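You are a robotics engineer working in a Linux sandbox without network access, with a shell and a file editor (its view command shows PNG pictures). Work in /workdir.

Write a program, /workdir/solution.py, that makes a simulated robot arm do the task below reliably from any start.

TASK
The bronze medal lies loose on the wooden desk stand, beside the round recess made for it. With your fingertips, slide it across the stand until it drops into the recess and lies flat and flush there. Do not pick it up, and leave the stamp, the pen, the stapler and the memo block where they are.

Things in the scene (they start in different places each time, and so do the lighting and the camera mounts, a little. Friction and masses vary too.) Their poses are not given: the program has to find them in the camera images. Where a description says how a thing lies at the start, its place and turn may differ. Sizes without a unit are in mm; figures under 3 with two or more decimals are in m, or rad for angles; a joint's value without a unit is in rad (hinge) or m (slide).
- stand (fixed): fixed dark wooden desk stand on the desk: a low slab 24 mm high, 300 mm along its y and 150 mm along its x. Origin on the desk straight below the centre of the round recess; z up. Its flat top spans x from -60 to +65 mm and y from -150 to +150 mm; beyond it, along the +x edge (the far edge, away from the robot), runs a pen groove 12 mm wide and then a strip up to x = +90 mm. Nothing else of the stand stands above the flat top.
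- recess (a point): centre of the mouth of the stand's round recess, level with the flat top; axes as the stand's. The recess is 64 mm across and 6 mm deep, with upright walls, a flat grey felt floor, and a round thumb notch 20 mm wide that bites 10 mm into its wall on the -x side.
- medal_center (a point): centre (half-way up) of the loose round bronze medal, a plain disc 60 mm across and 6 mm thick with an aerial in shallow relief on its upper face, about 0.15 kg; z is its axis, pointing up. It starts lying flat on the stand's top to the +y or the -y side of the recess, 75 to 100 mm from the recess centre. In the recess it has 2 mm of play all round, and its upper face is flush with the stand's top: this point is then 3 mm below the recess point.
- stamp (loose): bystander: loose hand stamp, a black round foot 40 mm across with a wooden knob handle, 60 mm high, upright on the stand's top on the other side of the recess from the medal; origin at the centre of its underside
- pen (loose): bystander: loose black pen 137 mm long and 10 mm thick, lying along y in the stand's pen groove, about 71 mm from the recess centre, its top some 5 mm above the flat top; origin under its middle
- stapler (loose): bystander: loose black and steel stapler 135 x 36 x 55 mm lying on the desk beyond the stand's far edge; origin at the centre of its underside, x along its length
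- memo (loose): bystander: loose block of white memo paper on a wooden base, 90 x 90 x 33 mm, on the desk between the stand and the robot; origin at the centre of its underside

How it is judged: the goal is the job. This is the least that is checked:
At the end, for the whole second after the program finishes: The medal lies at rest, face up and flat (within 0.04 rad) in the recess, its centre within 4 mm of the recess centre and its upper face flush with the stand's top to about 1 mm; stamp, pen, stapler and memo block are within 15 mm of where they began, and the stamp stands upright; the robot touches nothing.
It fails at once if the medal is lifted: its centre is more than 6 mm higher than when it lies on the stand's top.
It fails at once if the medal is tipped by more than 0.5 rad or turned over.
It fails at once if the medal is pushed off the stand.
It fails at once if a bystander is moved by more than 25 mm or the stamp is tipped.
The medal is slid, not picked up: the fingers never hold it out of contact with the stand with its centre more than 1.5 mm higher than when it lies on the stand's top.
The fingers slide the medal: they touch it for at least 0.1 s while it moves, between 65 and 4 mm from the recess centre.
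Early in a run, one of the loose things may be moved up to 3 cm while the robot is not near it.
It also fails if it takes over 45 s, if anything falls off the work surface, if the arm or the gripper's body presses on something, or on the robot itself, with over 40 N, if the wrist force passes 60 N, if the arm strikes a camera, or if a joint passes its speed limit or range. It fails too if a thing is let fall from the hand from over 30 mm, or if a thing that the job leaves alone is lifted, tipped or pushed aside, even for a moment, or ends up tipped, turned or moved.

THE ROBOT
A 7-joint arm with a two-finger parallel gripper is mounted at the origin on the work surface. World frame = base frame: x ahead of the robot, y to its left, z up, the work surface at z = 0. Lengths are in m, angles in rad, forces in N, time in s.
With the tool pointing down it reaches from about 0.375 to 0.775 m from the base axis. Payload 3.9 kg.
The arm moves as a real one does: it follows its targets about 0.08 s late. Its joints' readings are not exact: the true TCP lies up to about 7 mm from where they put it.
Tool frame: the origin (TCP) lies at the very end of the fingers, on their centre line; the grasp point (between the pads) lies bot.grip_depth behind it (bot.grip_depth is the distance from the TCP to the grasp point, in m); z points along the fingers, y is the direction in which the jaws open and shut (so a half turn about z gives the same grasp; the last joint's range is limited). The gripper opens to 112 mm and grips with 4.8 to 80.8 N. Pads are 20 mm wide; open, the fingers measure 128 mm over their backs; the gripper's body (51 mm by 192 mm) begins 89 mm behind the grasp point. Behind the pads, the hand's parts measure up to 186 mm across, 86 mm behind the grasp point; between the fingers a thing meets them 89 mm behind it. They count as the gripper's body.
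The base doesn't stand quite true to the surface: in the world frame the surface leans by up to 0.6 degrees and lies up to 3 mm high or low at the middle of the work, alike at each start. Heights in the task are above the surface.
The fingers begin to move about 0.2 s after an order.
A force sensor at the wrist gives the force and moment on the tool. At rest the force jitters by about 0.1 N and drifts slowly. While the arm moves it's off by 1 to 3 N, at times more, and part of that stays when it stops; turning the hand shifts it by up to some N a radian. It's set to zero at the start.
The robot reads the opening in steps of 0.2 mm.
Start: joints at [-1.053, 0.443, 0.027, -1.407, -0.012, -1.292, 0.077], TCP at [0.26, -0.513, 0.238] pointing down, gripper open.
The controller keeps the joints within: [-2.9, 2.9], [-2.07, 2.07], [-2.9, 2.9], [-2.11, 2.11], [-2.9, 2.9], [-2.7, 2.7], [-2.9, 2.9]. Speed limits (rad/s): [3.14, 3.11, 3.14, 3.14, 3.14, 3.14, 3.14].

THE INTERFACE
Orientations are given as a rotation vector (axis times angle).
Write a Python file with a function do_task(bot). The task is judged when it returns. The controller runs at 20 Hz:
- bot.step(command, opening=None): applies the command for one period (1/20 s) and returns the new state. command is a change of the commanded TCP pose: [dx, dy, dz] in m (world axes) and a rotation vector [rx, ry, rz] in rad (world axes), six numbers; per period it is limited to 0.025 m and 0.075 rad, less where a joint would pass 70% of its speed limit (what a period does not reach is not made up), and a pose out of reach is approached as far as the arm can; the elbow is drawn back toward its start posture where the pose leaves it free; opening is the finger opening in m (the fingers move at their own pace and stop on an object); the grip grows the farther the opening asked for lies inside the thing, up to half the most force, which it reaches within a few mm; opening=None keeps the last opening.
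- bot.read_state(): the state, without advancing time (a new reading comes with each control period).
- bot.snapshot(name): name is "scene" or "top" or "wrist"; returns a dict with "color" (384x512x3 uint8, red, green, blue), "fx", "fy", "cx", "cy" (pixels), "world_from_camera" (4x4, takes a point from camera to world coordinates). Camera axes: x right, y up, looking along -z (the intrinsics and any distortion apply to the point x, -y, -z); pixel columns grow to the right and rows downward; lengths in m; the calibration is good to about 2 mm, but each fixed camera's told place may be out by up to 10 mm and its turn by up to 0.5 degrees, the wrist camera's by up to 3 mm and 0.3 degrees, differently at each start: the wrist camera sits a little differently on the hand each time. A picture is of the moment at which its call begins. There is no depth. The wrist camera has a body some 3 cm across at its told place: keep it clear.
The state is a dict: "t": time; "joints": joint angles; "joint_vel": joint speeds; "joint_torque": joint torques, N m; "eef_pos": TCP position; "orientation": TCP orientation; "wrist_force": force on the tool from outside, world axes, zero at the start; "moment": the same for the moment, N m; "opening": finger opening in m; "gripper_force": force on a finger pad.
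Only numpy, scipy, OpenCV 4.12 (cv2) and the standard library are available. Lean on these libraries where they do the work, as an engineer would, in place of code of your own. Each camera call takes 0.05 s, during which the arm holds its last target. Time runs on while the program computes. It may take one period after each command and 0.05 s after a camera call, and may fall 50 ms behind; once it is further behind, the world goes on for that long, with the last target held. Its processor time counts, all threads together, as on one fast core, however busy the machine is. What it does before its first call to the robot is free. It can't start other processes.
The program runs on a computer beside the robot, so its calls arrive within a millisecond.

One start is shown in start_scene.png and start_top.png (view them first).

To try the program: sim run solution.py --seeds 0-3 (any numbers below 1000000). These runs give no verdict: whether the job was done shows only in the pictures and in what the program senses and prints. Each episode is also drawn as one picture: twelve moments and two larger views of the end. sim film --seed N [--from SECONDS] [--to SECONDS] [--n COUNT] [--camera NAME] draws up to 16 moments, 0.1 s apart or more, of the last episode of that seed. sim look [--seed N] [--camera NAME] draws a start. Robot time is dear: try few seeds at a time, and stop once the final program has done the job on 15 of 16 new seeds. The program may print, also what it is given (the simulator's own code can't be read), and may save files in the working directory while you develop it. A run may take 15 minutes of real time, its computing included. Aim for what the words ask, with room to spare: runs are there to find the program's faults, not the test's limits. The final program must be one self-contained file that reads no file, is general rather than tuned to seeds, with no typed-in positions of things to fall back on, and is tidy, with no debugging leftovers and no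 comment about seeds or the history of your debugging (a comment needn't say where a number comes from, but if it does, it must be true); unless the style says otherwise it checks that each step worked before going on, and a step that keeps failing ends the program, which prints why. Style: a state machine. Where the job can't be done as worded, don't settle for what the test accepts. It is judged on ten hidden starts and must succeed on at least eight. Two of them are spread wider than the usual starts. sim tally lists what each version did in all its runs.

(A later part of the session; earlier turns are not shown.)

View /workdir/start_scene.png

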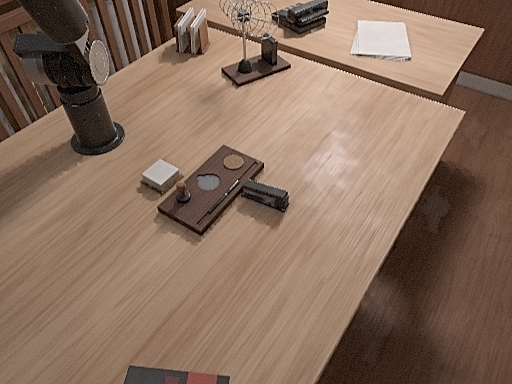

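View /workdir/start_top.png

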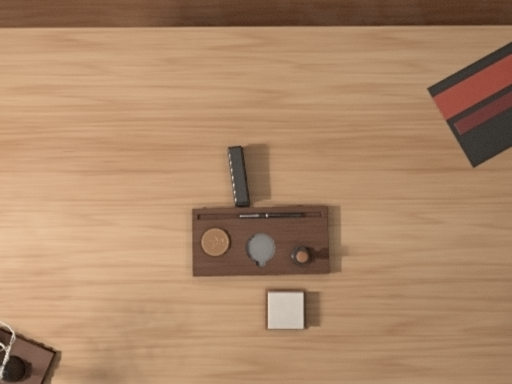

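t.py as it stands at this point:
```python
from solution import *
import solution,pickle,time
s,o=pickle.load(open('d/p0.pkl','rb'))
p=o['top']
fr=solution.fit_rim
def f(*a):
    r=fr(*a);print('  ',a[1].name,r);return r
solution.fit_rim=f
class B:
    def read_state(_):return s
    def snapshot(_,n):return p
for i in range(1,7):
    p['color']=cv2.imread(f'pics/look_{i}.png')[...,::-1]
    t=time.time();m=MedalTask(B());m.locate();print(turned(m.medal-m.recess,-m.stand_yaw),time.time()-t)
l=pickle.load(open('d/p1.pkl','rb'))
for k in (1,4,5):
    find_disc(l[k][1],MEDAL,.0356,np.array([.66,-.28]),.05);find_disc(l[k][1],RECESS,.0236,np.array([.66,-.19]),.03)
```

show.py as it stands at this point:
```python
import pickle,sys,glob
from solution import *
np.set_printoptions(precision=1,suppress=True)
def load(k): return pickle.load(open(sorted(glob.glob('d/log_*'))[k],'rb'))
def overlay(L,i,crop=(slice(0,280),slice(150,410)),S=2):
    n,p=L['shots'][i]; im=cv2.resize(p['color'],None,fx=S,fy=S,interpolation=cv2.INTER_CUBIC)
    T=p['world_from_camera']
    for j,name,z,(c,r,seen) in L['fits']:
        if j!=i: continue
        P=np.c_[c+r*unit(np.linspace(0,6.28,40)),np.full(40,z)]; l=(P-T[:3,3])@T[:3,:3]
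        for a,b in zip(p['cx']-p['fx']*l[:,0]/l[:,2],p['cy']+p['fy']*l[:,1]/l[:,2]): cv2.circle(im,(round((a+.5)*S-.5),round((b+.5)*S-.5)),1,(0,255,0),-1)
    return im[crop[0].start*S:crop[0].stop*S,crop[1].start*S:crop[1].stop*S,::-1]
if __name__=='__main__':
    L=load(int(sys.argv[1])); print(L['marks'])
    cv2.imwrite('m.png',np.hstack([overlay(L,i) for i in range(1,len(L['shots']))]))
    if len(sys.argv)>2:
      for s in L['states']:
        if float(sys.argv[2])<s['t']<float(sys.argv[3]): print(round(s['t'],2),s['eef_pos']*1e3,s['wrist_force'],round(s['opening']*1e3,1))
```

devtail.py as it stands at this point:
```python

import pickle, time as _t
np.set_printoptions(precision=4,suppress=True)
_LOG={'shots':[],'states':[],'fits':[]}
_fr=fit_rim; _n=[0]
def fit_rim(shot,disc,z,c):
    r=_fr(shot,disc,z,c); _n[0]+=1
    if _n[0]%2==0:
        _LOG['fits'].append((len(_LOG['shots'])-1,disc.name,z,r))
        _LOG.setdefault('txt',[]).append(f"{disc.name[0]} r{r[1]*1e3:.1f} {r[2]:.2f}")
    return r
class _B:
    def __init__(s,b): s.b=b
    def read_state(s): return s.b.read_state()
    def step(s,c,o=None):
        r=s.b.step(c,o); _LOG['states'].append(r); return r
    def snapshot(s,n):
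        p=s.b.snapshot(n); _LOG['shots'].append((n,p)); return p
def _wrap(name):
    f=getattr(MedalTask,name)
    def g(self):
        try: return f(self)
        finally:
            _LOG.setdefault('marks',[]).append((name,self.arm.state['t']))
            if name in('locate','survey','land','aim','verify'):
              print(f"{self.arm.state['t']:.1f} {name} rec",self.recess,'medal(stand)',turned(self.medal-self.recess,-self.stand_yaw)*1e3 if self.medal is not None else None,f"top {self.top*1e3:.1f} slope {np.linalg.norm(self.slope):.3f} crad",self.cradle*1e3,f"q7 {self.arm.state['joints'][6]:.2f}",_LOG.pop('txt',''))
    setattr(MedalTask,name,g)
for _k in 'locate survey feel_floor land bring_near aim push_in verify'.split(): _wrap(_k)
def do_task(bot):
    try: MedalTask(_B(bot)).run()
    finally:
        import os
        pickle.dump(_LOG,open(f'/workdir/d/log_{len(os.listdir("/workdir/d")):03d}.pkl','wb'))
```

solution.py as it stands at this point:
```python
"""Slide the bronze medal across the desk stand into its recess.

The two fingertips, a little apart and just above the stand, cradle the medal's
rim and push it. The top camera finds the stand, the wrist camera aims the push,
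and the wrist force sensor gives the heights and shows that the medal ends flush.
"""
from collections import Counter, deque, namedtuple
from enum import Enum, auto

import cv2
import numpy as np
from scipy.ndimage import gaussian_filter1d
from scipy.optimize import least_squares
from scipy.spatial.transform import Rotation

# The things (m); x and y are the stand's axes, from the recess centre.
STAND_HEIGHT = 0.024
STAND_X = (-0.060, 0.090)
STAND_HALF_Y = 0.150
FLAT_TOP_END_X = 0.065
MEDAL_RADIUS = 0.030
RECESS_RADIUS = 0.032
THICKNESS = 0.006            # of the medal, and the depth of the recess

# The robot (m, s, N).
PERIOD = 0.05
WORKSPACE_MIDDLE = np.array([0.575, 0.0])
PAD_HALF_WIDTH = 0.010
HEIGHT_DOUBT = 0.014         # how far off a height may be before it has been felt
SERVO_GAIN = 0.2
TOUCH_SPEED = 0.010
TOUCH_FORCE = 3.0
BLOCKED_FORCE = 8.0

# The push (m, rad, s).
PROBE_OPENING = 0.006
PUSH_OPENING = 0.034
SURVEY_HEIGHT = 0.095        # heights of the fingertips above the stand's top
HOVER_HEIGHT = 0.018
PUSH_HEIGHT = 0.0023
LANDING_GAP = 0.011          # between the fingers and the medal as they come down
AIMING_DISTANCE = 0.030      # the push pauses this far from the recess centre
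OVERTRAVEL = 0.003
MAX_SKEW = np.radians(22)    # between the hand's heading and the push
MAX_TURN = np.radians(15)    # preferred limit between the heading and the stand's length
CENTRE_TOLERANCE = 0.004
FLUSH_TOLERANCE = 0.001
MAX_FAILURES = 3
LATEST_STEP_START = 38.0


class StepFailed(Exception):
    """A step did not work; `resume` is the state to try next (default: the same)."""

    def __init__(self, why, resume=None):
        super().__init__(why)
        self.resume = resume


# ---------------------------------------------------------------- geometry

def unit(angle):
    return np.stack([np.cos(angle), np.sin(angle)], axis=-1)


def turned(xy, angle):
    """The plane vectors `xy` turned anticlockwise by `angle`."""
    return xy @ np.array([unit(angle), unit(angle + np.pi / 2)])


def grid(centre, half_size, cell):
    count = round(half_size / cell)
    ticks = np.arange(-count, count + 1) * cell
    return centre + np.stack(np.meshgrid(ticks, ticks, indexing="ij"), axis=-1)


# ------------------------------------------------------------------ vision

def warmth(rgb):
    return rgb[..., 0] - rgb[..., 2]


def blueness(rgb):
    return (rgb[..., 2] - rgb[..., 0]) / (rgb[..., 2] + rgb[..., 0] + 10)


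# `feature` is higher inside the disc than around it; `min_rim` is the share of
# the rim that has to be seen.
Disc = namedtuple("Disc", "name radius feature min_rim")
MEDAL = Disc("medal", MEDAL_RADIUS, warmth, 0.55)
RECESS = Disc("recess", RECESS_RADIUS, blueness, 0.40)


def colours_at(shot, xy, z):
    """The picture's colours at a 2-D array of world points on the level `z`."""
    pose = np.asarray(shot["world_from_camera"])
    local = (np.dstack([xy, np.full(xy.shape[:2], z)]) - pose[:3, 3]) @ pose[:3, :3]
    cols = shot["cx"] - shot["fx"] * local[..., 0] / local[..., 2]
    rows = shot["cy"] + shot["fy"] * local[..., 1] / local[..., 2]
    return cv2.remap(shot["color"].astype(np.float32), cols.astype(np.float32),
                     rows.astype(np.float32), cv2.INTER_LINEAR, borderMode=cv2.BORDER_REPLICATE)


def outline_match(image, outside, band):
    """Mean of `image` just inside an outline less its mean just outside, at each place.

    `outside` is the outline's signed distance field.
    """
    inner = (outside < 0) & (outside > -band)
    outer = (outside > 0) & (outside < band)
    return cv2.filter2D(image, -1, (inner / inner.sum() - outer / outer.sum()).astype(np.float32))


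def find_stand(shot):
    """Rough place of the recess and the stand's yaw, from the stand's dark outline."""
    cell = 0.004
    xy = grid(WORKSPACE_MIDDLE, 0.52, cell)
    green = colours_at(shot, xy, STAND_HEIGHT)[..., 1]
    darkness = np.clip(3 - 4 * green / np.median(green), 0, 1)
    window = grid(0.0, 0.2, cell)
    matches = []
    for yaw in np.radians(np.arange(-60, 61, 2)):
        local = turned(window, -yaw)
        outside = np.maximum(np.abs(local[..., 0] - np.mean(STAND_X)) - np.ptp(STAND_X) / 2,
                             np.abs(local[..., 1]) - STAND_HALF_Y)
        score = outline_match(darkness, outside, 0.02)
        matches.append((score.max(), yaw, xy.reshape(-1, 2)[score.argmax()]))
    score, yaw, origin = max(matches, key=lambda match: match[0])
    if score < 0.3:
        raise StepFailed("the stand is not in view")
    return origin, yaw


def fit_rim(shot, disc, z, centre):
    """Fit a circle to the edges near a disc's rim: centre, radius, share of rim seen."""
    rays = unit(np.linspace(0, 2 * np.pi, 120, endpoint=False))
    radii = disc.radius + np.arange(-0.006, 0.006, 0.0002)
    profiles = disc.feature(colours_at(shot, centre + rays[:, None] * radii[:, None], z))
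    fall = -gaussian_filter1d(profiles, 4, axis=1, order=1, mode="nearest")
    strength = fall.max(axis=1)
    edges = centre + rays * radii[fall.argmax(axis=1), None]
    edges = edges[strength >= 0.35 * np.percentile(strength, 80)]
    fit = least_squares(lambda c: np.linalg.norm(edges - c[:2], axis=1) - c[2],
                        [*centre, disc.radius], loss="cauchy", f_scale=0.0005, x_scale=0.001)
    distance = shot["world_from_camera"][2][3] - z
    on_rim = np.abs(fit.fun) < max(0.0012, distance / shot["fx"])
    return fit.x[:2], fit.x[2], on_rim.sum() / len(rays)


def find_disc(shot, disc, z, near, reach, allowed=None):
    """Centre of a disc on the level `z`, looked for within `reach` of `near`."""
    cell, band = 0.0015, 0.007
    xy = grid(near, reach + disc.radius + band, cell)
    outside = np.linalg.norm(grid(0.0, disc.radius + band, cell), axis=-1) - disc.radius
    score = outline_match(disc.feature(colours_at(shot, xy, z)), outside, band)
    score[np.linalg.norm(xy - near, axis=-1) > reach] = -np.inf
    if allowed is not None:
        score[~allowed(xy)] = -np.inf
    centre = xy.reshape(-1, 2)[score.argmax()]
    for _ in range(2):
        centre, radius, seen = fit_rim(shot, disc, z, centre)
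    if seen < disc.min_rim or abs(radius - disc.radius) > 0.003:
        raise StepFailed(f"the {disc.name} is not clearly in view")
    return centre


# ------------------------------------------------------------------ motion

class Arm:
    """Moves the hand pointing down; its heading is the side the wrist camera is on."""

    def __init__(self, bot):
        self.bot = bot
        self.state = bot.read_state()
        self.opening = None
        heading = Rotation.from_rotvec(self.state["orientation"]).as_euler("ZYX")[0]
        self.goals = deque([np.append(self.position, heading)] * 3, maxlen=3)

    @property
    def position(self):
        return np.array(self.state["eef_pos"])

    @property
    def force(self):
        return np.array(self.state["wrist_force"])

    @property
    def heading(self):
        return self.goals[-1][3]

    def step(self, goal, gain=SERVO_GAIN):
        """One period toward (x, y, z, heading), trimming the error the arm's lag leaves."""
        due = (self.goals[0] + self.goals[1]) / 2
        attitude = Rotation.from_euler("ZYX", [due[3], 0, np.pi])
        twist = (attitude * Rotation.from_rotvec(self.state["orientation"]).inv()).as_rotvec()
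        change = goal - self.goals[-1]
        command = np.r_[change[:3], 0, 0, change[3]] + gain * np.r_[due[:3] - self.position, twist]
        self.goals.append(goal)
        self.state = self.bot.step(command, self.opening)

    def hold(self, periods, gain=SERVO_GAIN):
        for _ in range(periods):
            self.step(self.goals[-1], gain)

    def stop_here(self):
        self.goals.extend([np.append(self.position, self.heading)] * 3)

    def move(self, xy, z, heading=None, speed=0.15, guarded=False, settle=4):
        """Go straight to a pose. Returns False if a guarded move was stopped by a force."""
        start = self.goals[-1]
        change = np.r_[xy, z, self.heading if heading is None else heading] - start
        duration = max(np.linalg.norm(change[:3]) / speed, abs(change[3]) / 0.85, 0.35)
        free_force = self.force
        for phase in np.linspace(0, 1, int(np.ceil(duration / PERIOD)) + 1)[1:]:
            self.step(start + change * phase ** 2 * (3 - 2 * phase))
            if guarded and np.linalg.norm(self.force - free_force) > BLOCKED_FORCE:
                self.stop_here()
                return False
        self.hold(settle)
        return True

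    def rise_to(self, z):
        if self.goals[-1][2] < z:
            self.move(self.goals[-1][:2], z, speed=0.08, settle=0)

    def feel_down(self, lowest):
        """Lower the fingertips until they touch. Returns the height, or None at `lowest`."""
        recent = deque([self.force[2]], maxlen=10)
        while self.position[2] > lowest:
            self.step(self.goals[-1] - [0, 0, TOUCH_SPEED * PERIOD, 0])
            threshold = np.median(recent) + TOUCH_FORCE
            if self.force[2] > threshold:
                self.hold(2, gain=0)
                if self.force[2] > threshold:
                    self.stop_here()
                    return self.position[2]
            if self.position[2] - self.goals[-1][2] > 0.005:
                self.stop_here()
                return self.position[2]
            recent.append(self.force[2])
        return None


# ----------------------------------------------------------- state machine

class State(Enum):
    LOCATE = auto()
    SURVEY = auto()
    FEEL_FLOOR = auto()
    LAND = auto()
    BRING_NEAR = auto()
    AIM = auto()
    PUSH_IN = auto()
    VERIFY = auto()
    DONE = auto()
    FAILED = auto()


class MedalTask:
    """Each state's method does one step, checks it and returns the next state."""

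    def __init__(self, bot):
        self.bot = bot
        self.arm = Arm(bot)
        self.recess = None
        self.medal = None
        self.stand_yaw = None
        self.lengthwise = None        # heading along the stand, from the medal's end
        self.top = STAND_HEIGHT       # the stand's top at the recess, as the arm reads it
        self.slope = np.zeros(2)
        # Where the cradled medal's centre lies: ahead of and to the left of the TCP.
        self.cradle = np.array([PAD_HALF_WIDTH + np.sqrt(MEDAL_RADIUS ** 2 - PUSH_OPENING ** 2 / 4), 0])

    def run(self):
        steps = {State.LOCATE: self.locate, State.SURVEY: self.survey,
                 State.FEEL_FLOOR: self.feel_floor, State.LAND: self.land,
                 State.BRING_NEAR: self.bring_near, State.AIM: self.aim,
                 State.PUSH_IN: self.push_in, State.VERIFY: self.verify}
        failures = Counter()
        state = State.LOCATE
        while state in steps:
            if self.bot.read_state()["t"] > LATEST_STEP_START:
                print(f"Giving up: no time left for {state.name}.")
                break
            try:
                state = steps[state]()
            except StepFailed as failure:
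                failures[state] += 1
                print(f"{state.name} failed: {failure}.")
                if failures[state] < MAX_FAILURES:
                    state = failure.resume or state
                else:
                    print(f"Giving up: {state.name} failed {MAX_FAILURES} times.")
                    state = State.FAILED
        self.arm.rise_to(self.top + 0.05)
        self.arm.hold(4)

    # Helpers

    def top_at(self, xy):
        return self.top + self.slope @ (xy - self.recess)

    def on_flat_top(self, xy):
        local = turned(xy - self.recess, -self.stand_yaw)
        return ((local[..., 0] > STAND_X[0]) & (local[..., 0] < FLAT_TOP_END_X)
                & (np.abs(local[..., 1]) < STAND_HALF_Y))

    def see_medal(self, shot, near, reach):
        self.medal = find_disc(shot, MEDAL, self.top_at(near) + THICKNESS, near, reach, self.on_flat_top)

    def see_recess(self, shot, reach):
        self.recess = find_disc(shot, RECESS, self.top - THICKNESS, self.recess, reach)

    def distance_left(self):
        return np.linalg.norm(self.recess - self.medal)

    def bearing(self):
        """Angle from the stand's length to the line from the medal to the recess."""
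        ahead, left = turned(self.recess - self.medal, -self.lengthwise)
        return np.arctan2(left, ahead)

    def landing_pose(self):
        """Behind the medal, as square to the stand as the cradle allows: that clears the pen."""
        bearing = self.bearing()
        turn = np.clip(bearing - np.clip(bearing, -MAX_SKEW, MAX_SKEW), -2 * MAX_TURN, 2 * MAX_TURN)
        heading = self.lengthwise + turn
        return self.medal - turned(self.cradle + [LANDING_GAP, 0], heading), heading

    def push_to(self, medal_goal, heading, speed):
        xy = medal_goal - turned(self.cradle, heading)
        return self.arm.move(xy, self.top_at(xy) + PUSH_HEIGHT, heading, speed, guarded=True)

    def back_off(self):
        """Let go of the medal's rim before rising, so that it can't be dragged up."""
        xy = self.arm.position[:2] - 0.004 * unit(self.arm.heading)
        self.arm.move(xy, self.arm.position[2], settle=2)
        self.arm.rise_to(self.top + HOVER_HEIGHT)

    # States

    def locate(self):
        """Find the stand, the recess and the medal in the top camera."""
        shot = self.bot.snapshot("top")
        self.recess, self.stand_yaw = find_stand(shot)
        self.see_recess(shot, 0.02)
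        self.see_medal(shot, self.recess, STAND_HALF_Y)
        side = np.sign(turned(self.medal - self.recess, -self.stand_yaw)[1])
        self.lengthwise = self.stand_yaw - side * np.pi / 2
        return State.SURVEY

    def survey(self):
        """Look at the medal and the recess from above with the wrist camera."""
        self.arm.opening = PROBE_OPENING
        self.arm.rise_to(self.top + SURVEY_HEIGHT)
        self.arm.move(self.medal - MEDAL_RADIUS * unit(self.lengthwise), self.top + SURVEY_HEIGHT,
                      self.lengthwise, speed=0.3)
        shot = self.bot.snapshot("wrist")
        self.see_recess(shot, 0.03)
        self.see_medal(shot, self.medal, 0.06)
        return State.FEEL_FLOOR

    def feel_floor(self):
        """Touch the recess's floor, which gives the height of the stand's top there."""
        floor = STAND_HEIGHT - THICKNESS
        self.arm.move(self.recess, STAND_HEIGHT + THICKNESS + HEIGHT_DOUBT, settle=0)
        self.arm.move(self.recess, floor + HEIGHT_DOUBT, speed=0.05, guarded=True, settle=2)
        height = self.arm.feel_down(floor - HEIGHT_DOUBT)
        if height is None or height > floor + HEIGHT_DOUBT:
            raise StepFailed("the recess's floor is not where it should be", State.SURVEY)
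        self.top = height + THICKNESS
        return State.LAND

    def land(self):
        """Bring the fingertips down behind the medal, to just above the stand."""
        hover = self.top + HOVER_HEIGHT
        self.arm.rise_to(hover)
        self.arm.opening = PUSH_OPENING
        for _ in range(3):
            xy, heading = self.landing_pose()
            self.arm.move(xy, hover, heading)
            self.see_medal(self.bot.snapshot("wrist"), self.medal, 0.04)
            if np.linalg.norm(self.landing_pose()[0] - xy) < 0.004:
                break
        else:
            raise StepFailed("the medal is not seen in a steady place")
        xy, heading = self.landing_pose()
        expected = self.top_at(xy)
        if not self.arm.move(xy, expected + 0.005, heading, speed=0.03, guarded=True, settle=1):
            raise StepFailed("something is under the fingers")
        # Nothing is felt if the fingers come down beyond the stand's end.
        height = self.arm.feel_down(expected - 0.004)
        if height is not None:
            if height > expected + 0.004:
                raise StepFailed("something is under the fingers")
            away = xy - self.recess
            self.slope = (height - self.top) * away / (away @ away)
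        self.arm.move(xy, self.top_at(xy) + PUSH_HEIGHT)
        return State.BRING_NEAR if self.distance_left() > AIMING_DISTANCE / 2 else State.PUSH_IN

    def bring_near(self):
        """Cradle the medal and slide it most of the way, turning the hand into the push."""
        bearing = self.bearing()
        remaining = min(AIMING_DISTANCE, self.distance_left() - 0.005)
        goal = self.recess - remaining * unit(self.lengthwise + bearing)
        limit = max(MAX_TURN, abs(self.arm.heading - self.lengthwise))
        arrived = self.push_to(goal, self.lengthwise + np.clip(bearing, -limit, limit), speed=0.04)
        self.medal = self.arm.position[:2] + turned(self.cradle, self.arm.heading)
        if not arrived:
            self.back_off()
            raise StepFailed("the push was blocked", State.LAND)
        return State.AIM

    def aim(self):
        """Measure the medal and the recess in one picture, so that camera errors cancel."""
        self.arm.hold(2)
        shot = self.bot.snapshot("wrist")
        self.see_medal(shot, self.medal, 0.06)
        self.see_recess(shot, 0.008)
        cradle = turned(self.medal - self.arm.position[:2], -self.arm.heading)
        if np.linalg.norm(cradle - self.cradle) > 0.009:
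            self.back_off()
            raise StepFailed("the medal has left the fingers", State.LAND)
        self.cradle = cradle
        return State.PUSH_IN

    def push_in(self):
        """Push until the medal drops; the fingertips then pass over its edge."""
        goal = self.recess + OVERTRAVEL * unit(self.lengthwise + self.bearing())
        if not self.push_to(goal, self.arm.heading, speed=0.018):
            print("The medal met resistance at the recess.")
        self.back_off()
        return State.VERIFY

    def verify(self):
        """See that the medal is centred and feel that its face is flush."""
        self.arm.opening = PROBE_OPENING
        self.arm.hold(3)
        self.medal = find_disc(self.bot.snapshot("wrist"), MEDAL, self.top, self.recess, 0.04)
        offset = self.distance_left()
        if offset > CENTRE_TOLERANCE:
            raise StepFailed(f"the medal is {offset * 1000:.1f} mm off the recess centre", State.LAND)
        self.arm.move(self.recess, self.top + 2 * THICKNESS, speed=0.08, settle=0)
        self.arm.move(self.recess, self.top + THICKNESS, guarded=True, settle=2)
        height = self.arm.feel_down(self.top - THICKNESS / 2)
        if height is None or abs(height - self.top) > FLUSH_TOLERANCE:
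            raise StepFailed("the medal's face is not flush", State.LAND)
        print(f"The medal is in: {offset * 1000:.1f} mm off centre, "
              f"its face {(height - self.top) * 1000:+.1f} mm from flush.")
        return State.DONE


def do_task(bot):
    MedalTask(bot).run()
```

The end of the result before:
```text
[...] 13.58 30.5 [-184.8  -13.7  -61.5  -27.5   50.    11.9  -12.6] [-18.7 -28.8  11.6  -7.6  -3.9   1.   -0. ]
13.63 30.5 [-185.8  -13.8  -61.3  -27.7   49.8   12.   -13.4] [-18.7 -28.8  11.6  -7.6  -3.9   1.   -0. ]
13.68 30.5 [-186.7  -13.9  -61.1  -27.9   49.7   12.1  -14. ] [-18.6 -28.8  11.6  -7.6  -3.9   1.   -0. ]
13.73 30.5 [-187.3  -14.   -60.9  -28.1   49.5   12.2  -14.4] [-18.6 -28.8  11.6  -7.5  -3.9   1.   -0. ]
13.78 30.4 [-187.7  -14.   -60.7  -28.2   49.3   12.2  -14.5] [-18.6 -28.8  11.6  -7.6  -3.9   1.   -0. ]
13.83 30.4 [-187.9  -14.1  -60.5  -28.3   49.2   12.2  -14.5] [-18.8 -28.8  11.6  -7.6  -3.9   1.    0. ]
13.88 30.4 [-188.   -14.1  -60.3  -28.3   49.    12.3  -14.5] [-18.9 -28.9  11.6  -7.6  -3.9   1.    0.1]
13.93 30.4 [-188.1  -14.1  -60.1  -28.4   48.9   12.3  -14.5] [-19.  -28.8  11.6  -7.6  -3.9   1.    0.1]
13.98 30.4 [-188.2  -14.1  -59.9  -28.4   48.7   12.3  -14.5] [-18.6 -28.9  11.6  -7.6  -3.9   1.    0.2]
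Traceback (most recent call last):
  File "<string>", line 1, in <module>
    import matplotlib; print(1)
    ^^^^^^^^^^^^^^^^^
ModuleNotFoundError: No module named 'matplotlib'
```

```bash
cd /workdir; python3 - <<'E'
s=open('solution.py').read()
a=s.index('    def step(self, goal'); b=s.index('    def stop_here')
s=s[:a]+'''    def step(self, goal):
        """One period toward (x, y, z, heading), stiffened against the joints' friction."""
        due = (self.goals[-2][:3] + self.goals[-3][:3]) / 2
        trim = SERVO_GAIN * np.clip(due - self.position, -0.003, 0.003)
        change = goal - self.goals[-1]
        command = np.r_[change[:3] + trim - self.trim, 0, 0, change[3]]
        self.trim = trim
        self.goals.append(goal)
        self.state = self.bot.step(command, self.opening)

    def hold(self, periods):
        for _ in range(periods):
            self.step(self.goals[-1])

'''+s[b:]
s=s.replace("        self.opening = None\n","        self.opening = None\n        self.trim = np.zeros(3)\n").replace("self.hold(2, gain=0)","self.hold(1)")
open('solution.py','w').write(s)
E
cat solution.py > probe.py; cat >> probe.py <<'E'
def do_task(bot):
    global SERVO_GAIN
    np.set_printoptions(precision=1,suppress=True,linewidth=250)
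    a=Arm(bot); SERVO_GAIN=0
    E=[]; st=a.step
    def step(g):
        st(g); E.append(a.position-(a.goals[0][:3]+a.goals[1][:3])/2)
    a.step=step
    p=np.array([.478,.182]);q=np.array([.492,.099]);r=np.array([.492,.064]);z=.13
    a.move(p,z+.01,-1.15,speed=.3)
    for g in (0,1,1.6,2.4):
        SERVO_GAIN=g
        a.move(p,z+.006,-1.15,speed=.15); a.move(p,z,speed=.006,settle=0)
        print('gain',g)
        for args in ((p,z+.0016,None,.15,False,8),(q,z+.0016,-1.4,.04,False,6),(r,z+.0016,None,.018)):
            E.clear(); a.move(*args); e=np.array(E)*1e3
            print(' z',e[::2,2],'| xy max',abs(e[:,:2]).max(0),'end',e[-1])
        print(Rotation.from_rotvec(a.state['orientation']).as_euler('ZYX').round(4).tolist())
E
sim run probe.py --seeds 1
```

```text
seed 1: ran (33.1 s)
  peaks (forces smoothed over 0.04 s; joint_speed as a share of its limit): {'wrist_N': 6.47, 'joint_speed': 0.38}
  printed:
    gain 0
     z [0.6 0.6 0.6 0.7 1.  0.7 0.6 0.6] | xy max [1.5 0.4] end [ 0.4 -0.2  0.6]
     z [0.6 0.6 0.6 0.6 0.7 0.8 0.9 1.1 1.3 1.5 1.7 1.9 1.3 0.8 0.7 0.7 0.6 0.5 0.4 0.3 0.2 0.2 0.2 0.2 0.2] | xy max [1.4 2.2] end [-0.7 -0.6  0.2]
     z [ 0.2  0.2  0.2  0.2  0.2  0.3  0.3  0.3  0.3 -0.5 -1.  -0.8 -0.1  0.3  0.5  0.6  0.6  0.6  0.6  0.7  0.7  0.7] | xy max [1.7 0.6] end [ 0.1 -0.4  0.7]
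    [-1.4003, 0.0001, -3.1415]
    gain 1
     z [ 0.1 -0.5 -0.8 -0.3 -0.2 -0.2  0.1  0.4] | xy max [0.5 0.6] end [ 0.1 -0.3  0.4]
     z [ 0.4  0.4  0.5  0.6  0.7  0.9  0.4 -0.5 -0.3 -0.1 -0.1 -0.5 -0.3  0.4  0.7  0.1  0.2  0.3  0.4  0.5  0.5  0.5  0.5  0.5  0.5] | xy max [1.  1.8] end [-0.1 -1.   0.5]
     z [0.5 0.4 0.2 0.2 0.2 0.  0.  0.5 0.1 0.3 0.5 0.2 0.3 0.5 0.2 0.3 0.4 0.3 0.2 0.2 0.4 0.4] | xy max [1.  1.2] end [-0.1 -0.   0.4]
    [-1.3988, 0.0, -3.1416]
    gain 1.6
     z [ 4.7 -1.7 -3.8  4.2 -2.1 -2.7  5.3 -2. ] | xy max [4.9 2.5] end [-1.  -0.4 -2. ]
     z [-4.7  2.8  2.8 -4.5  3.2  2.  -4.2  4.   1.  -3.8  4.9  0.1 -3.4  5.2 -0.4 -3.   5.5 -0.5 -2.7  5.1 -1.  -3.1  5.  -0.9 -3.1] | xy max [5.5 4.5] end [-3.9 -1.8 -3.1]
     z [ 1.2  3.1 -4.9  1.1  2.7 -3.9  2.1  2.8 -3.7  2.   2.8 -3.7  1.9  2.8 -3.6  1.8  2.9 -3.7  1.8  3.2 -3.7  1.7] | xy max [4.7 3.1] end [-0.  -0.3  1.7]
    [-1.4015, 0.0002, 3.1388]
    gain 2.4
     z [ 4.4 -8.1  1.8  2.9 -8.7  2.3  2.4 -8.4] | xy max [9.  6.3] end [-8.5 -5.5 -8.4]
     z [-4.1  6.3 -5.7 -2.3  6.1 -7.4  0.1  4.4 -8.1  2.2  2.7 -8.5  2.8  2.2 -8.   3.8  1.9 -7.8  4.4 -0.1 -6.9  5.1 -1.5 -5.7  5.6] | xy max [9.6 8.4] end [4.3 1.6 5.6]
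     z [ 3.9 -8.2  2.   2.8 -8.5  2.1  2.7 -8.3  2.4  2.6 -8.1  3.1  0.8 -7.2  5.1 -0.7 -6.   5.7 -2.  -5.1  5.9 -3.1] | xy max [9.1 5.5] end [ 1.4 -0.9 -3.1]
    [-1.4013, -0.0002, -3.135]
seed 1 drawn, picture: /workdir/pics/film_4_1.png
1 run
```

```bash
cd /workdir; python3 - <<'E'
s=open('solution.py').read()
a=s.index('class Arm:'); b=s.index('# ----------------------------------------------------------- state machine')
s=s[:a]+'''class Arm:
    """Moves the hand pointing down, through poses (x, y, z, heading).

    The heading is the direction of the tool's x axis, the side the wrist camera is on.
    """

    def __init__(self, bot):
        self.bot = bot
        self.state = bot.read_state()
        self.opening = None
        heading = Rotation.from_rotvec(self.state["orientation"]).as_euler("ZYX")[0]
        self.commanded = np.append(self.position, heading)
        self.goals = deque([self.commanded] * 3, maxlen=3)

    @property
    def position(self):
        return np.array(self.state["eef_pos"])

    @property
    def force(self):
        return np.array(self.state["wrist_force"])

    @property
    def heading(self):
        return self.goals[-1][3]

    def step(self, goal):
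        """One period toward `goal`, with feedback against the joints' friction."""
        due = (self.goals[0][:3] + self.goals[1][:3]) / 2      # allows for the arm's lag
        trim = SERVO_GAIN * np.clip(due - self.position, -0.003, 0.003)
        target = goal + np.append(trim, 0)
        change = target - self.commanded
        self.commanded = target
        self.goals.append(goal)
        self.state = self.bot.step(np.r_[change[:3], 0, 0, change[3]], self.opening)

    def hold(self, periods):
        for _ in range(periods):
            self.step(self.goals[-1])

    def stop_here(self):
        self.goals.extend([np.append(self.position, self.heading)] * 3)

    def move(self, xy, z, heading=None, speed=0.15, guarded=False, settle=4):
        """Go straight to a pose. Returns False if a guarded move was stopped by a force."""
        start = self.goals[-1]
        change = np.r_[xy, z, self.heading if heading is None else heading] - start
        duration = max(np.linalg.norm(change[:3]) / speed, abs(change[3]) / TURN_SPEED, 0.35)
        free_force = self.force
        for phase in np.linspace(0, 1, int(np.ceil(duration / PERIOD)) + 1)[1:]:
            self.step(start + change * phase ** 2 * (3 - 2 * phase))
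            if guarded and np.linalg.norm(self.force - free_force) > BLOCKED_FORCE:
                self.stop_here()
                return False
        self.hold(settle)
        if settle and np.linalg.norm(self.goals[-1][:3] - self.position) > 0.006:
            # The controller drops what it can't follow: count on from where the arm is.
            self.stop_here()
            self.commanded = self.goals[-1]
            raise StepFailed("the arm did not get where it was sent")
        return True

    def rise_to(self, z):
        if self.goals[-1][2] < z:
            self.move(self.goals[-1][:2], z, speed=0.06, settle=0)

    def feel_down(self, lowest):
        """Lower the fingertips until they touch. Returns the height, or None at `lowest`."""
        recent = deque([self.force[2]], maxlen=20)
        while self.goals[-1][2] > lowest:
            self.step(self.goals[-1] - [0, 0, TOUCH_SPEED * PERIOD, 0])
            threshold = np.median(recent) + TOUCH_FORCE
            if self.force[2] > threshold:
                self.hold(1)
                if self.force[2] > threshold:
                    self.stop_here()
                    return self.position[2]
            recent.append(self.force[2])
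        return None


'''+s[b:]
s=s.replace("SERVO_GAIN = 0.2\nTOUCH_SPEED = 0.010","SERVO_GAIN = 0.7\nTURN_SPEED = 0.85\nTOUCH_SPEED = 0.006").replace("# The robot (m, s, N).","# The robot (m, rad, s, N).")
s=s.replace("PUSH_HEIGHT = 0.0023","PUSH_HEIGHT = 0.0016").replace("speed=0.3)","speed=0.25)").replace("LATEST_STEP_START = 38.0","LATEST_STEP_START = 37.0")
s=s.replace("self.arm.move(xy, self.top_at(xy) + PUSH_HEIGHT)\n","self.arm.move(xy, self.top_at(xy) + PUSH_HEIGHT, settle=8)\n")
s=s.replace("expected - 0.004)","expected - 0.005)")
s=s.replace("        self.arm.move(xy, self.arm.position[2], settle=2)\n","        self.arm.move(xy, self.top_at(xy) + 2 * PUSH_HEIGHT, settle=0)\n")
s=s.replace("self.arm.position[:2] - 0.004 * unit","self.arm.position[:2] - 0.005 * unit")
s=s.replace("guarded=True, settle=2)","guarded=True)").replace("guarded=True, settle=1)","guarded=True)")
open('solution.py','w').write(s)
t=open('devtail.py').read()
t=t.replace("    finally:\n        import os","""    finally:
        m=_LOG['marks']
        for (a,t0),(b,t1) in zip(m,m[1:]):
            S=[s for s in _LOG['states'] if t0<s['t']<=t1]
            if b in('bring_near','push_in','feel_floor','land','verify') and S:
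                F=np.array([s['wrist_force'] for s in S]); h=[1e3*(s['eef_pos'][2]-T.top_at(s['eef_pos'][:2])) for s in S]
                if b=='push_in': h=h[:-13];F=F[:-13]
                print(b,f"Fz {F[:,2].min():.1f}..{F[:,2].max():.1f} Fxy {np.linalg.norm(F[:,:2]-F[0,:2],axis=1).max():.1f}",f"h {min(h):.1f}..{max(h):.1f}" if b in('bring_near','push_in') else '',end=' | ')
        import os""").replace("try: MedalTask(_B(bot)).run()","T=MedalTask(_B(bot))\n    try: T.run()")
open('devtail.py','w').write(t)
E
cat solution.py devtail.py > dev.py; sim run dev.py --seeds 2,5,6 || sim run dev.py --seeds 4-6
```

```text
seed 2: ran (20.9 s, 0.15 s of it while the program computed)
  peaks (forces smoothed over 0.04 s; joint_speed as a share of its limit): {'wrist_N': 16.51, 'joint_speed': 0.38}
  printed:
    0.0 locate rec [ 0.5793 -0.1491] medal(stand) [ 19.4585 104.9465] top 24.0 slope 0.000 crad [34.7184  0.    ] q7 0.08 ['r r31.8 0.86', 'm r29.8 0.99']
    3.0 survey rec [ 0.572  -0.1486] medal(stand) [ 20.3331 103.6358] top 24.0 slope 0.000 crad [34.7184  0.    ] q7 1.96 ['r r32.1 0.90', 'm r30.1 1.00']
    10.7 land rec [ 0.572  -0.1486] medal(stand) [ 20.8011 102.9667] top 28.8 slope 0.003 crad [34.7184  0.    ] q7 1.98 ['m r29.5 1.00']
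    13.1 aim rec [ 0.5736 -0.1481] medal(stand) [ 4.5641 31.6253] top 28.8 slope 0.003 crad [30.5874 -1.0036] q7 2.03 ['m r29.6 0.95', 'r r31.9 0.62']
    The medal is in: 2.1 mm off centre, its face -0.0 mm from flush.
    18.6 verify rec [ 0.5736 -0.1481] medal(stand) [0.3941 2.1055] top 28.8 slope 0.003 crad [30.5874 -1.0036] q7 1.94 ['m r29.4 1.00']
    feel_floor Fz -0.9..15.2 Fxy 2.8  | land Fz -2.1..15.9 Fxy 4.3  | bring_near Fz -0.7..1.7 Fxy 1.4 h 0.5..2.5 | push_in Fz -0.7..0.6 Fxy 1.0 h 1.9..2.1 | verify Fz -0.7..16.6 Fxy 1.9  | 
seed 5: ran (20.58 s, 0.13 s of it while the program computed)
  peaks (forces smoothed over 0.04 s; joint_speed as a share of its limit): {'wrist_N': 13.45, 'joint_speed': 0.16}
  printed:
    0.0 locate rec [0.6665 0.1684] medal(stand) [ 32.8768 -90.6205] top 24.0 slope 0.000 crad [34.7184  0.    ] q7 0.08 ['r r32.1 0.91', 'm r29.6 0.97']
    3.3 survey rec [0.6727 0.1649] medal(stand) [ 33.258  -92.1362] top 24.0 slope 0.000 crad [34.7184  0.    ] q7 -1.03 ['r r32.4 0.89', 'm r30.0 1.00']
    10.7 land rec [0.6727 0.1649] medal(stand) [ 32.4971 -91.2968] top 28.1 slope 0.001 crad [34.7184  0.    ] q7 -1.22 ['m r29.4 1.00']
    13.0 aim rec [0.6723 0.1649] medal(stand) [ 11.1352 -26.6576] top 28.1 slope 0.001 crad [35.3353 -0.9408] q7 -1.35 ['m r29.4 0.95', 'r r32.1 0.57']
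    The medal is in: 0.3 mm off centre, its face -0.1 mm from flush.
    18.2 verify rec [0.6723 0.1649] medal(stand) [ 0.1808 -0.1948] top 28.1 slope 0.001 crad [35.3353 -0.9408] q7 -1.28 ['m r29.3 1.00']
    feel_floor Fz -1.6..5.2 Fxy 2.2  | land Fz -2.0..8.3 Fxy 6.3  | bring_near Fz -1.0..1.9 Fxy 1.6 h 1.8..3.2 | push_in Fz -0.6..1.1 Fxy 1.2 h 1.6..2.4 | verify Fz -1.2..12.9 Fxy 3.6  | 
seed 6: ran (20.88 s, 0.18 s of it while the program computed)
  peaks (forces smoothed over 0.04 s; joint_speed as a share of its limit): {'wrist_N': 11.02, 'joint_speed': 0.27}
  printed:
    0.0 locate rec [ 0.6603 -0.1985] medal(stand) [ -6.7208 -85.7505] top 24.0 slope 0.000 crad [34.7184  0.    ] q7 0.08 ['r r31.9 0.75', 'm r29.9 0.98']
    3.7 survey rec [ 0.6634 -0.1996] medal(stand) [ -7.6735 -90.1756] top 24.0 slope 0.000 crad [34.7184  0.    ] q7 -1.84 ['r r32.9 0.90', 'm r30.6 1.00']
    11.1 land rec [ 0.6634 -0.1996] medal(stand) [ -8.09   -88.7073] top 29.2 slope 0.003 crad [34.7184  0.    ] q7 -1.99 ['m r30.0 1.00']
    13.2 aim rec [ 0.663  -0.2002] medal(stand) [ -1.2532 -32.1801] top 29.2 slope 0.003 crad [32.0304 -1.1476] q7 -1.83 ['m r30.0 0.93', 'r r32.6 0.63']
    The medal is in: 0.7 mm off centre, its face -0.1 mm from flush.
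    18.5 verify rec [ 0.663  -0.2002] medal(stand) [-0.1815 -0.6819] top 29.2 slope 0.003 crad [32.0304 -1.1476] q7 -1.74 ['m r29.8 1.00']
    feel_floor Fz -0.9..5.8 Fxy 2.5  | land Fz -1.6..11.5 Fxy 3.6  | bring_near Fz -0.3..1.0 Fxy 1.9 h 0.7..2.1 | push_in Fz -0.7..1.0 Fxy 0.8 h 1.7..2.1 | verify Fz -1.3..11.4 Fxy 2.6  | 
seed 2 drawn, picture: /workdir/pics/film_7_2.png
seed 5 drawn, picture: /workdir/pics/film_7_5.png
seed 6 drawn, picture: /workdir/pics/film_7_6.png
3 run
```

```bash
cd /workdir; sim film --seed 5 --from 9 --to 16.5 --n 16 --camera wrist
```

```text
picture: /workdir/pics/part_0_5.png
```

View /workdir/pics/part_0_5.png

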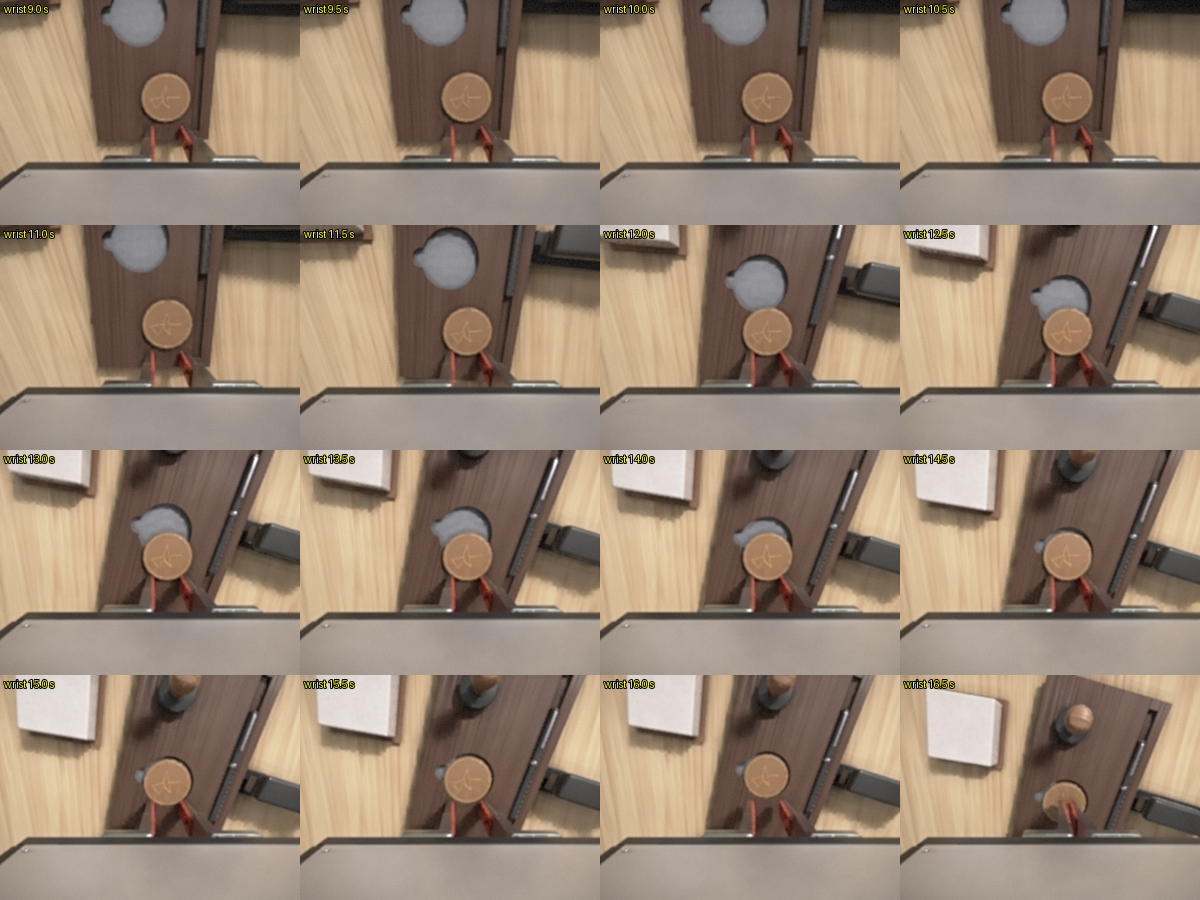

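```bash
cd /workdir; sed -i 's/PUSH_HEIGHT = 0.0016/PUSH_HEIGHT = 0.0014/' solution.py; rm -f looks.txt; for s in $(seq 100 139); do sim look --seed $s --camera top | awk '{print $2}' >> looks.txt; done
cat > t.py <<'E'
from solution import *
import solution,pickle
s,o=pickle.load(open('d/p0.pkl','rb'))
p=o['top']
fr=solution.fit_rim; R=[]
def f(*a):
    r=fr(*a);R.append((round(r[1]*1e3,1),round(r[2],2)));return r
solution.fit_rim=f
class B:
    def read_state(_):return s
    def snapshot(_,n):return p
ims=[]
for i,fn in enumerate(open('looks.txt').read().split()):
    p['color']=cv2.imread(fn)[...,::-1]; R.clear()
    m=MedalTask(B())
    try: m.locate();print(100+i,m.recess.round(2),round(np.degrees(m.stand_yaw)),(turned(m.medal-m.recess,-m.stand_yaw)*1e3).round(),np.array(R[1::2]).ravel())
    except StepFailed as e: print(100+i,'FAIL',e,R)
    g=grid(0.,.18,.0018)[::-1,::-1][30:-30]
    ims.append(colours_at(p,m.recess+turned(g,m.stand_yaw),.024)[...,::-1].astype(np.uint8))
cv2.imwrite('m.png',np.vstack([np.hstack(ims[i:i+8]) for i in range(0,40,8)]))
E
python3 t.py
```

View /workdir/m.png

```text
100 [0.55 0.02] -24 [  21. -102.] [31.5  0.9 29.6  1. ]
101 [0.6  0.07] 4 [-6. 79.] [32.5   0.89 30.    0.98]
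102 [ 0.49 -0.  ] -22 [  3. -77.] [31.4   0.92 28.9   0.98]
103 [ 0.67 -0.05] -18 [  8. -89.] [31.6   0.72 30.3   1.  ]
104 [0.57 0.12] -20 [ -4. -96.] [32.6   0.89 30.1   1.  ]
105 [0.53 0.1 ] -2 [ 0. 67.] [32.2   0.81 30.2   1.  ]
106 [ 0.57 -0.02] -2 [  6. -78.] [32.3   0.91 29.4   1.  ]
107 [ 0.48 -0.03] 12 [-13.  95.] [32.    0.88 29.4   1.  ]
108 [0.64 0.04] 14 [  3. -98.] [33.    0.9  30.3   0.98]
109 [ 0.64 -0.05] -12 [ -0. -64.] [32.7   0.9  30.2   0.98]
110 [0.64 0.05] 0 [-12. -79.] [32.4   0.88 29.8   1.  ]
111 [ 0.6  -0.15] 8 [ 10. -92.] [31.5   0.78 29.7   0.99]
112 [0.52 0.1 ] -26 [  39. -102.] [31.7   0.89 30.    1.  ]
113 [ 0.53 -0.1 ] 4 [-8. 67.] [31.7   0.85 29.7   0.98]
114 [ 0.43 -0.22] 24 [  1. -61.] [32.1   0.87 30.6   0.99]
115 [ 0.61 -0.08] 16 [-12.  90.] [33.    0.89 30.    1.  ]
116 [0.62 0.1 ] 24 [17. 89.] [33.    0.9  30.5   0.98]
117 [ 0.61 -0.2 ] -8 [-6. 79.] [30.    0.81 30.1   0.99]
118 [0.64 0.02] -14 [ 13. 109.] [31.7   0.91 29.7   1.  ]
119 [0.44 0.02] -18 [-11.  72.] [33.5   0.9  30.    0.98]
120 [0.65 0.12] -20 [  1. -81.] [32.    0.91 29.4   0.99]
121 [ 0.57 -0.14] 4 [-12.  81.] [30.9   0.83 29.8   0.99]
122 [ 0.67 -0.19] -14 [ 22. -79.] [31.2   0.88 29.4   1.  ]
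123 [0.54 0.14] 20 [ -7. -93.] [31.2   0.9  29.3   0.99]
124 [0.53 0.09] 12 [   2. -100.] [32.1   0.9  29.9   0.99]
125 [0.67 0.09] 22 [-10.  88.] [32.3   0.91 29.8   0.97]
126 [0.62 0.19] 24 [ -5. -76.] [31.9   0.87 29.6   0.99]
127 [ 0.43 -0.14] 20 [  3. -88.] [31.9   0.9  29.8   0.99]
128 [ 0.64 -0.08] -16 [   8. -106.] [31.8   0.82 29.9   0.99]
129 [ 0.64 -0.09] 20 [12. 90.] [31.9   0.88 29.8   1.  ]
130 [ 0.41 -0.06] -6 [ 33. -84.] [30.5   0.82 29.2   1.  ]
131 [0.6  0.08] -22 [14. 89.] [31.4   0.91 29.7   1.  ]
132 [ 0.55 -0.03] 22 [ -0. -87.] [32.6   0.88 30.    1.  ]
133 [0.64 0.19] 14 [-13.  93.] [31.6   0.88 28.9   1.  ]
134 [0.6  0.04] 14 [ 30. -94.] [31.7   0.88 29.9   0.99]
135 [ 0.57 -0.09] 26 [-10. -87.] [31.6   0.92 29.9   1.  ]
136 [ 0.46 -0.07] 2 [-2. 99.] [30.7   0.82 29.8   0.98]
137 [0.47 0.05] 8 [  0. -92.] [31.8   0.91 29.4   1.  ]
138 [0.67 0.04] 22 [ -4. 101.] [31.    0.9  29.7   0.98]
139 [0.43 0.14] -24 [11. 81.] [30.9   0.88 29.2   0.98]
```

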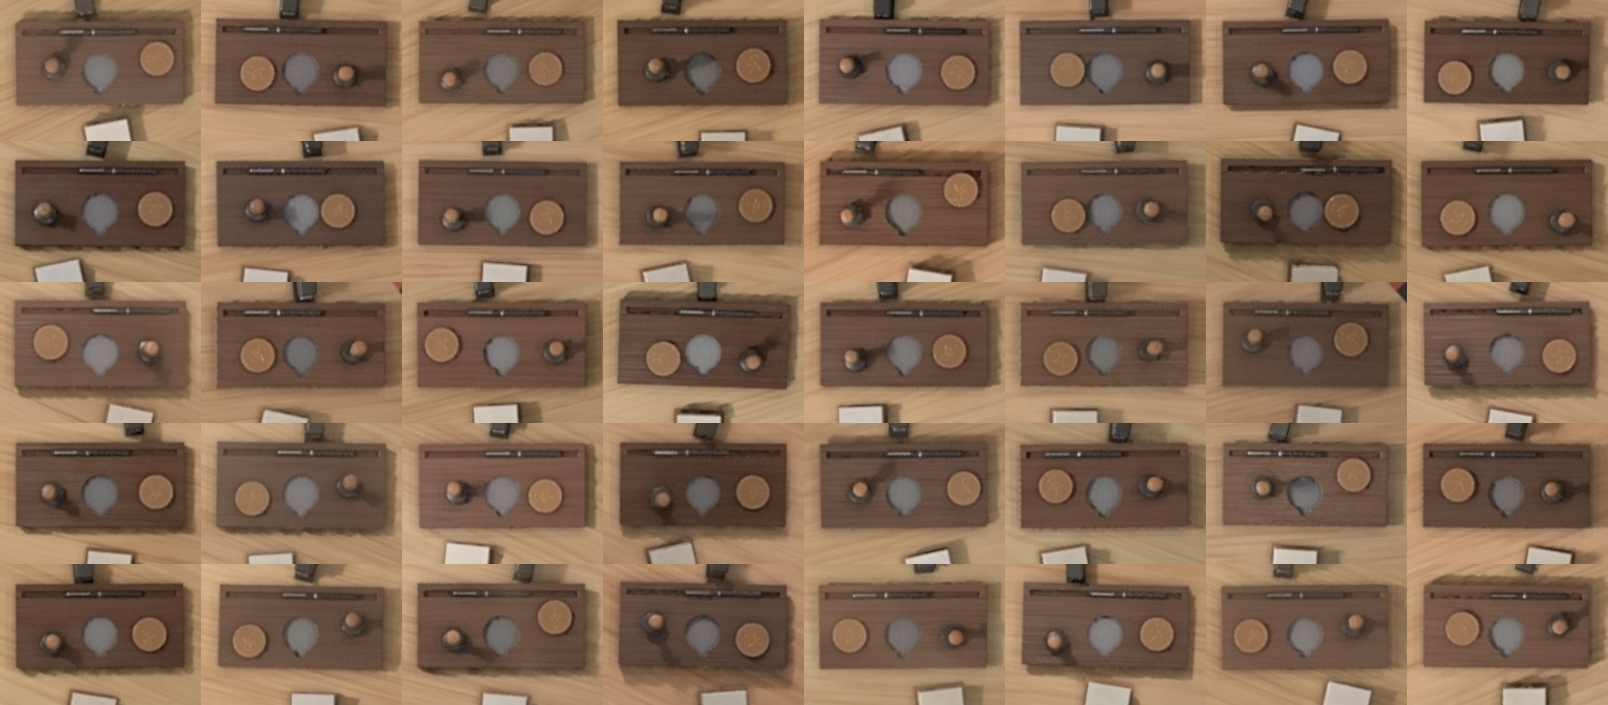

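```bash
cd /workdir; python3 -c "
from show import *
np.set_printoptions(precision=4)
S=[s for k in range(4) for s in load(k)['states']]
P=np.array([s['eef_pos'] for s in S]);q=np.array([s['joints'] for s in S]);r=np.hypot(P[:,0],P[:,1])
f=least_squares(lambda p:np.sqrt(r**2+(P[:,2]+p[0])**2)-np.sqrt(p[1]+p[2]*np.cos(q[:,3])),[0,.34,.33]);print(f.x,abs(f.fun).max())
h,A,B=f.x
for z in (.025,.045,.12): print(z,[np.sqrt(A+B*np.cos(a)-(z+h)**2) for a in (2.11,.5,.2)])
"
```

```text
[0.0471 0.3669 0.382 ] 0.025155784298301787
0.025 [np.float64(0.4068749945635857), np.float64(0.8348192632233781), np.float64(0.8579464597995423)]
0.045 [np.float64(0.4028168169014631), np.float64(0.8328489232906126), np.float64(0.8560293538542219)]
0.12 [np.float64(0.3779078768619217), np.float64(0.8210909233708475), np.float64(0.844594121502)]
```

```bash
cd /workdir; cat > fk.py <<'E'
from show import *
np.set_printoptions(precision=4)
S=[s for k in range(4) for s in load(k)['states']][::6]
P=np.array([s['eef_pos'] for s in S]);q=np.array([s['joints'] for s in S]);O=Rotation.from_rotvec([s['orientation'] for s in S])
def fk(q,p,sg):
    R=Rotation.identity(len(q));x=np.zeros((len(q),3))
    offs=[[0,0,0],[0,0,p[0]],[0,0,p[1]],[p[2],0,0],[p[3],0,p[4]],[0,0,0],[p[6],0,p[5]]]
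    for i,ax in enumerate('zyzyzyz'):
        x=x+R.apply(offs[i]); R=R*Rotation.from_euler(ax,sg[i]*q[:,i])
    return x,R
for sg in ([1,1,1,-1,1,-1,1],[1,1,1,-1,1,1,1]):
    f=least_squares(lambda p:(fk(q,p,sg)[0]-P).ravel(),[.35,.4,0,0,.4,.3,0]);print(f.x,abs(f.fun).max())
    if abs(f.fun).max()<.003:
        for q4 in (-2.11,-1.9,-.6,-.3):
            q2=np.linspace(0,1.6,800);Q=np.zeros((800,7));Q[:,1]=q2;Q[:,3]=q4;Q[:,5]=-(np.pi-q2+q4)
            x=fk(Q,f.x,sg)[0];print(q4,[x[abs(x[:,2]-z).argmin(),0].round(3) for z in (.025,.045,.12)])
E
python3 fk.py
```

```text
[ 1.4473  0.531  -0.0142 -0.0395  0.3849  1.6177  0.0452] 0.052934789840162144
[-0.1834  0.4605 -0.0082 -0.2234  0.291  -0.0809  0.1162] 0.05503926717105885
```

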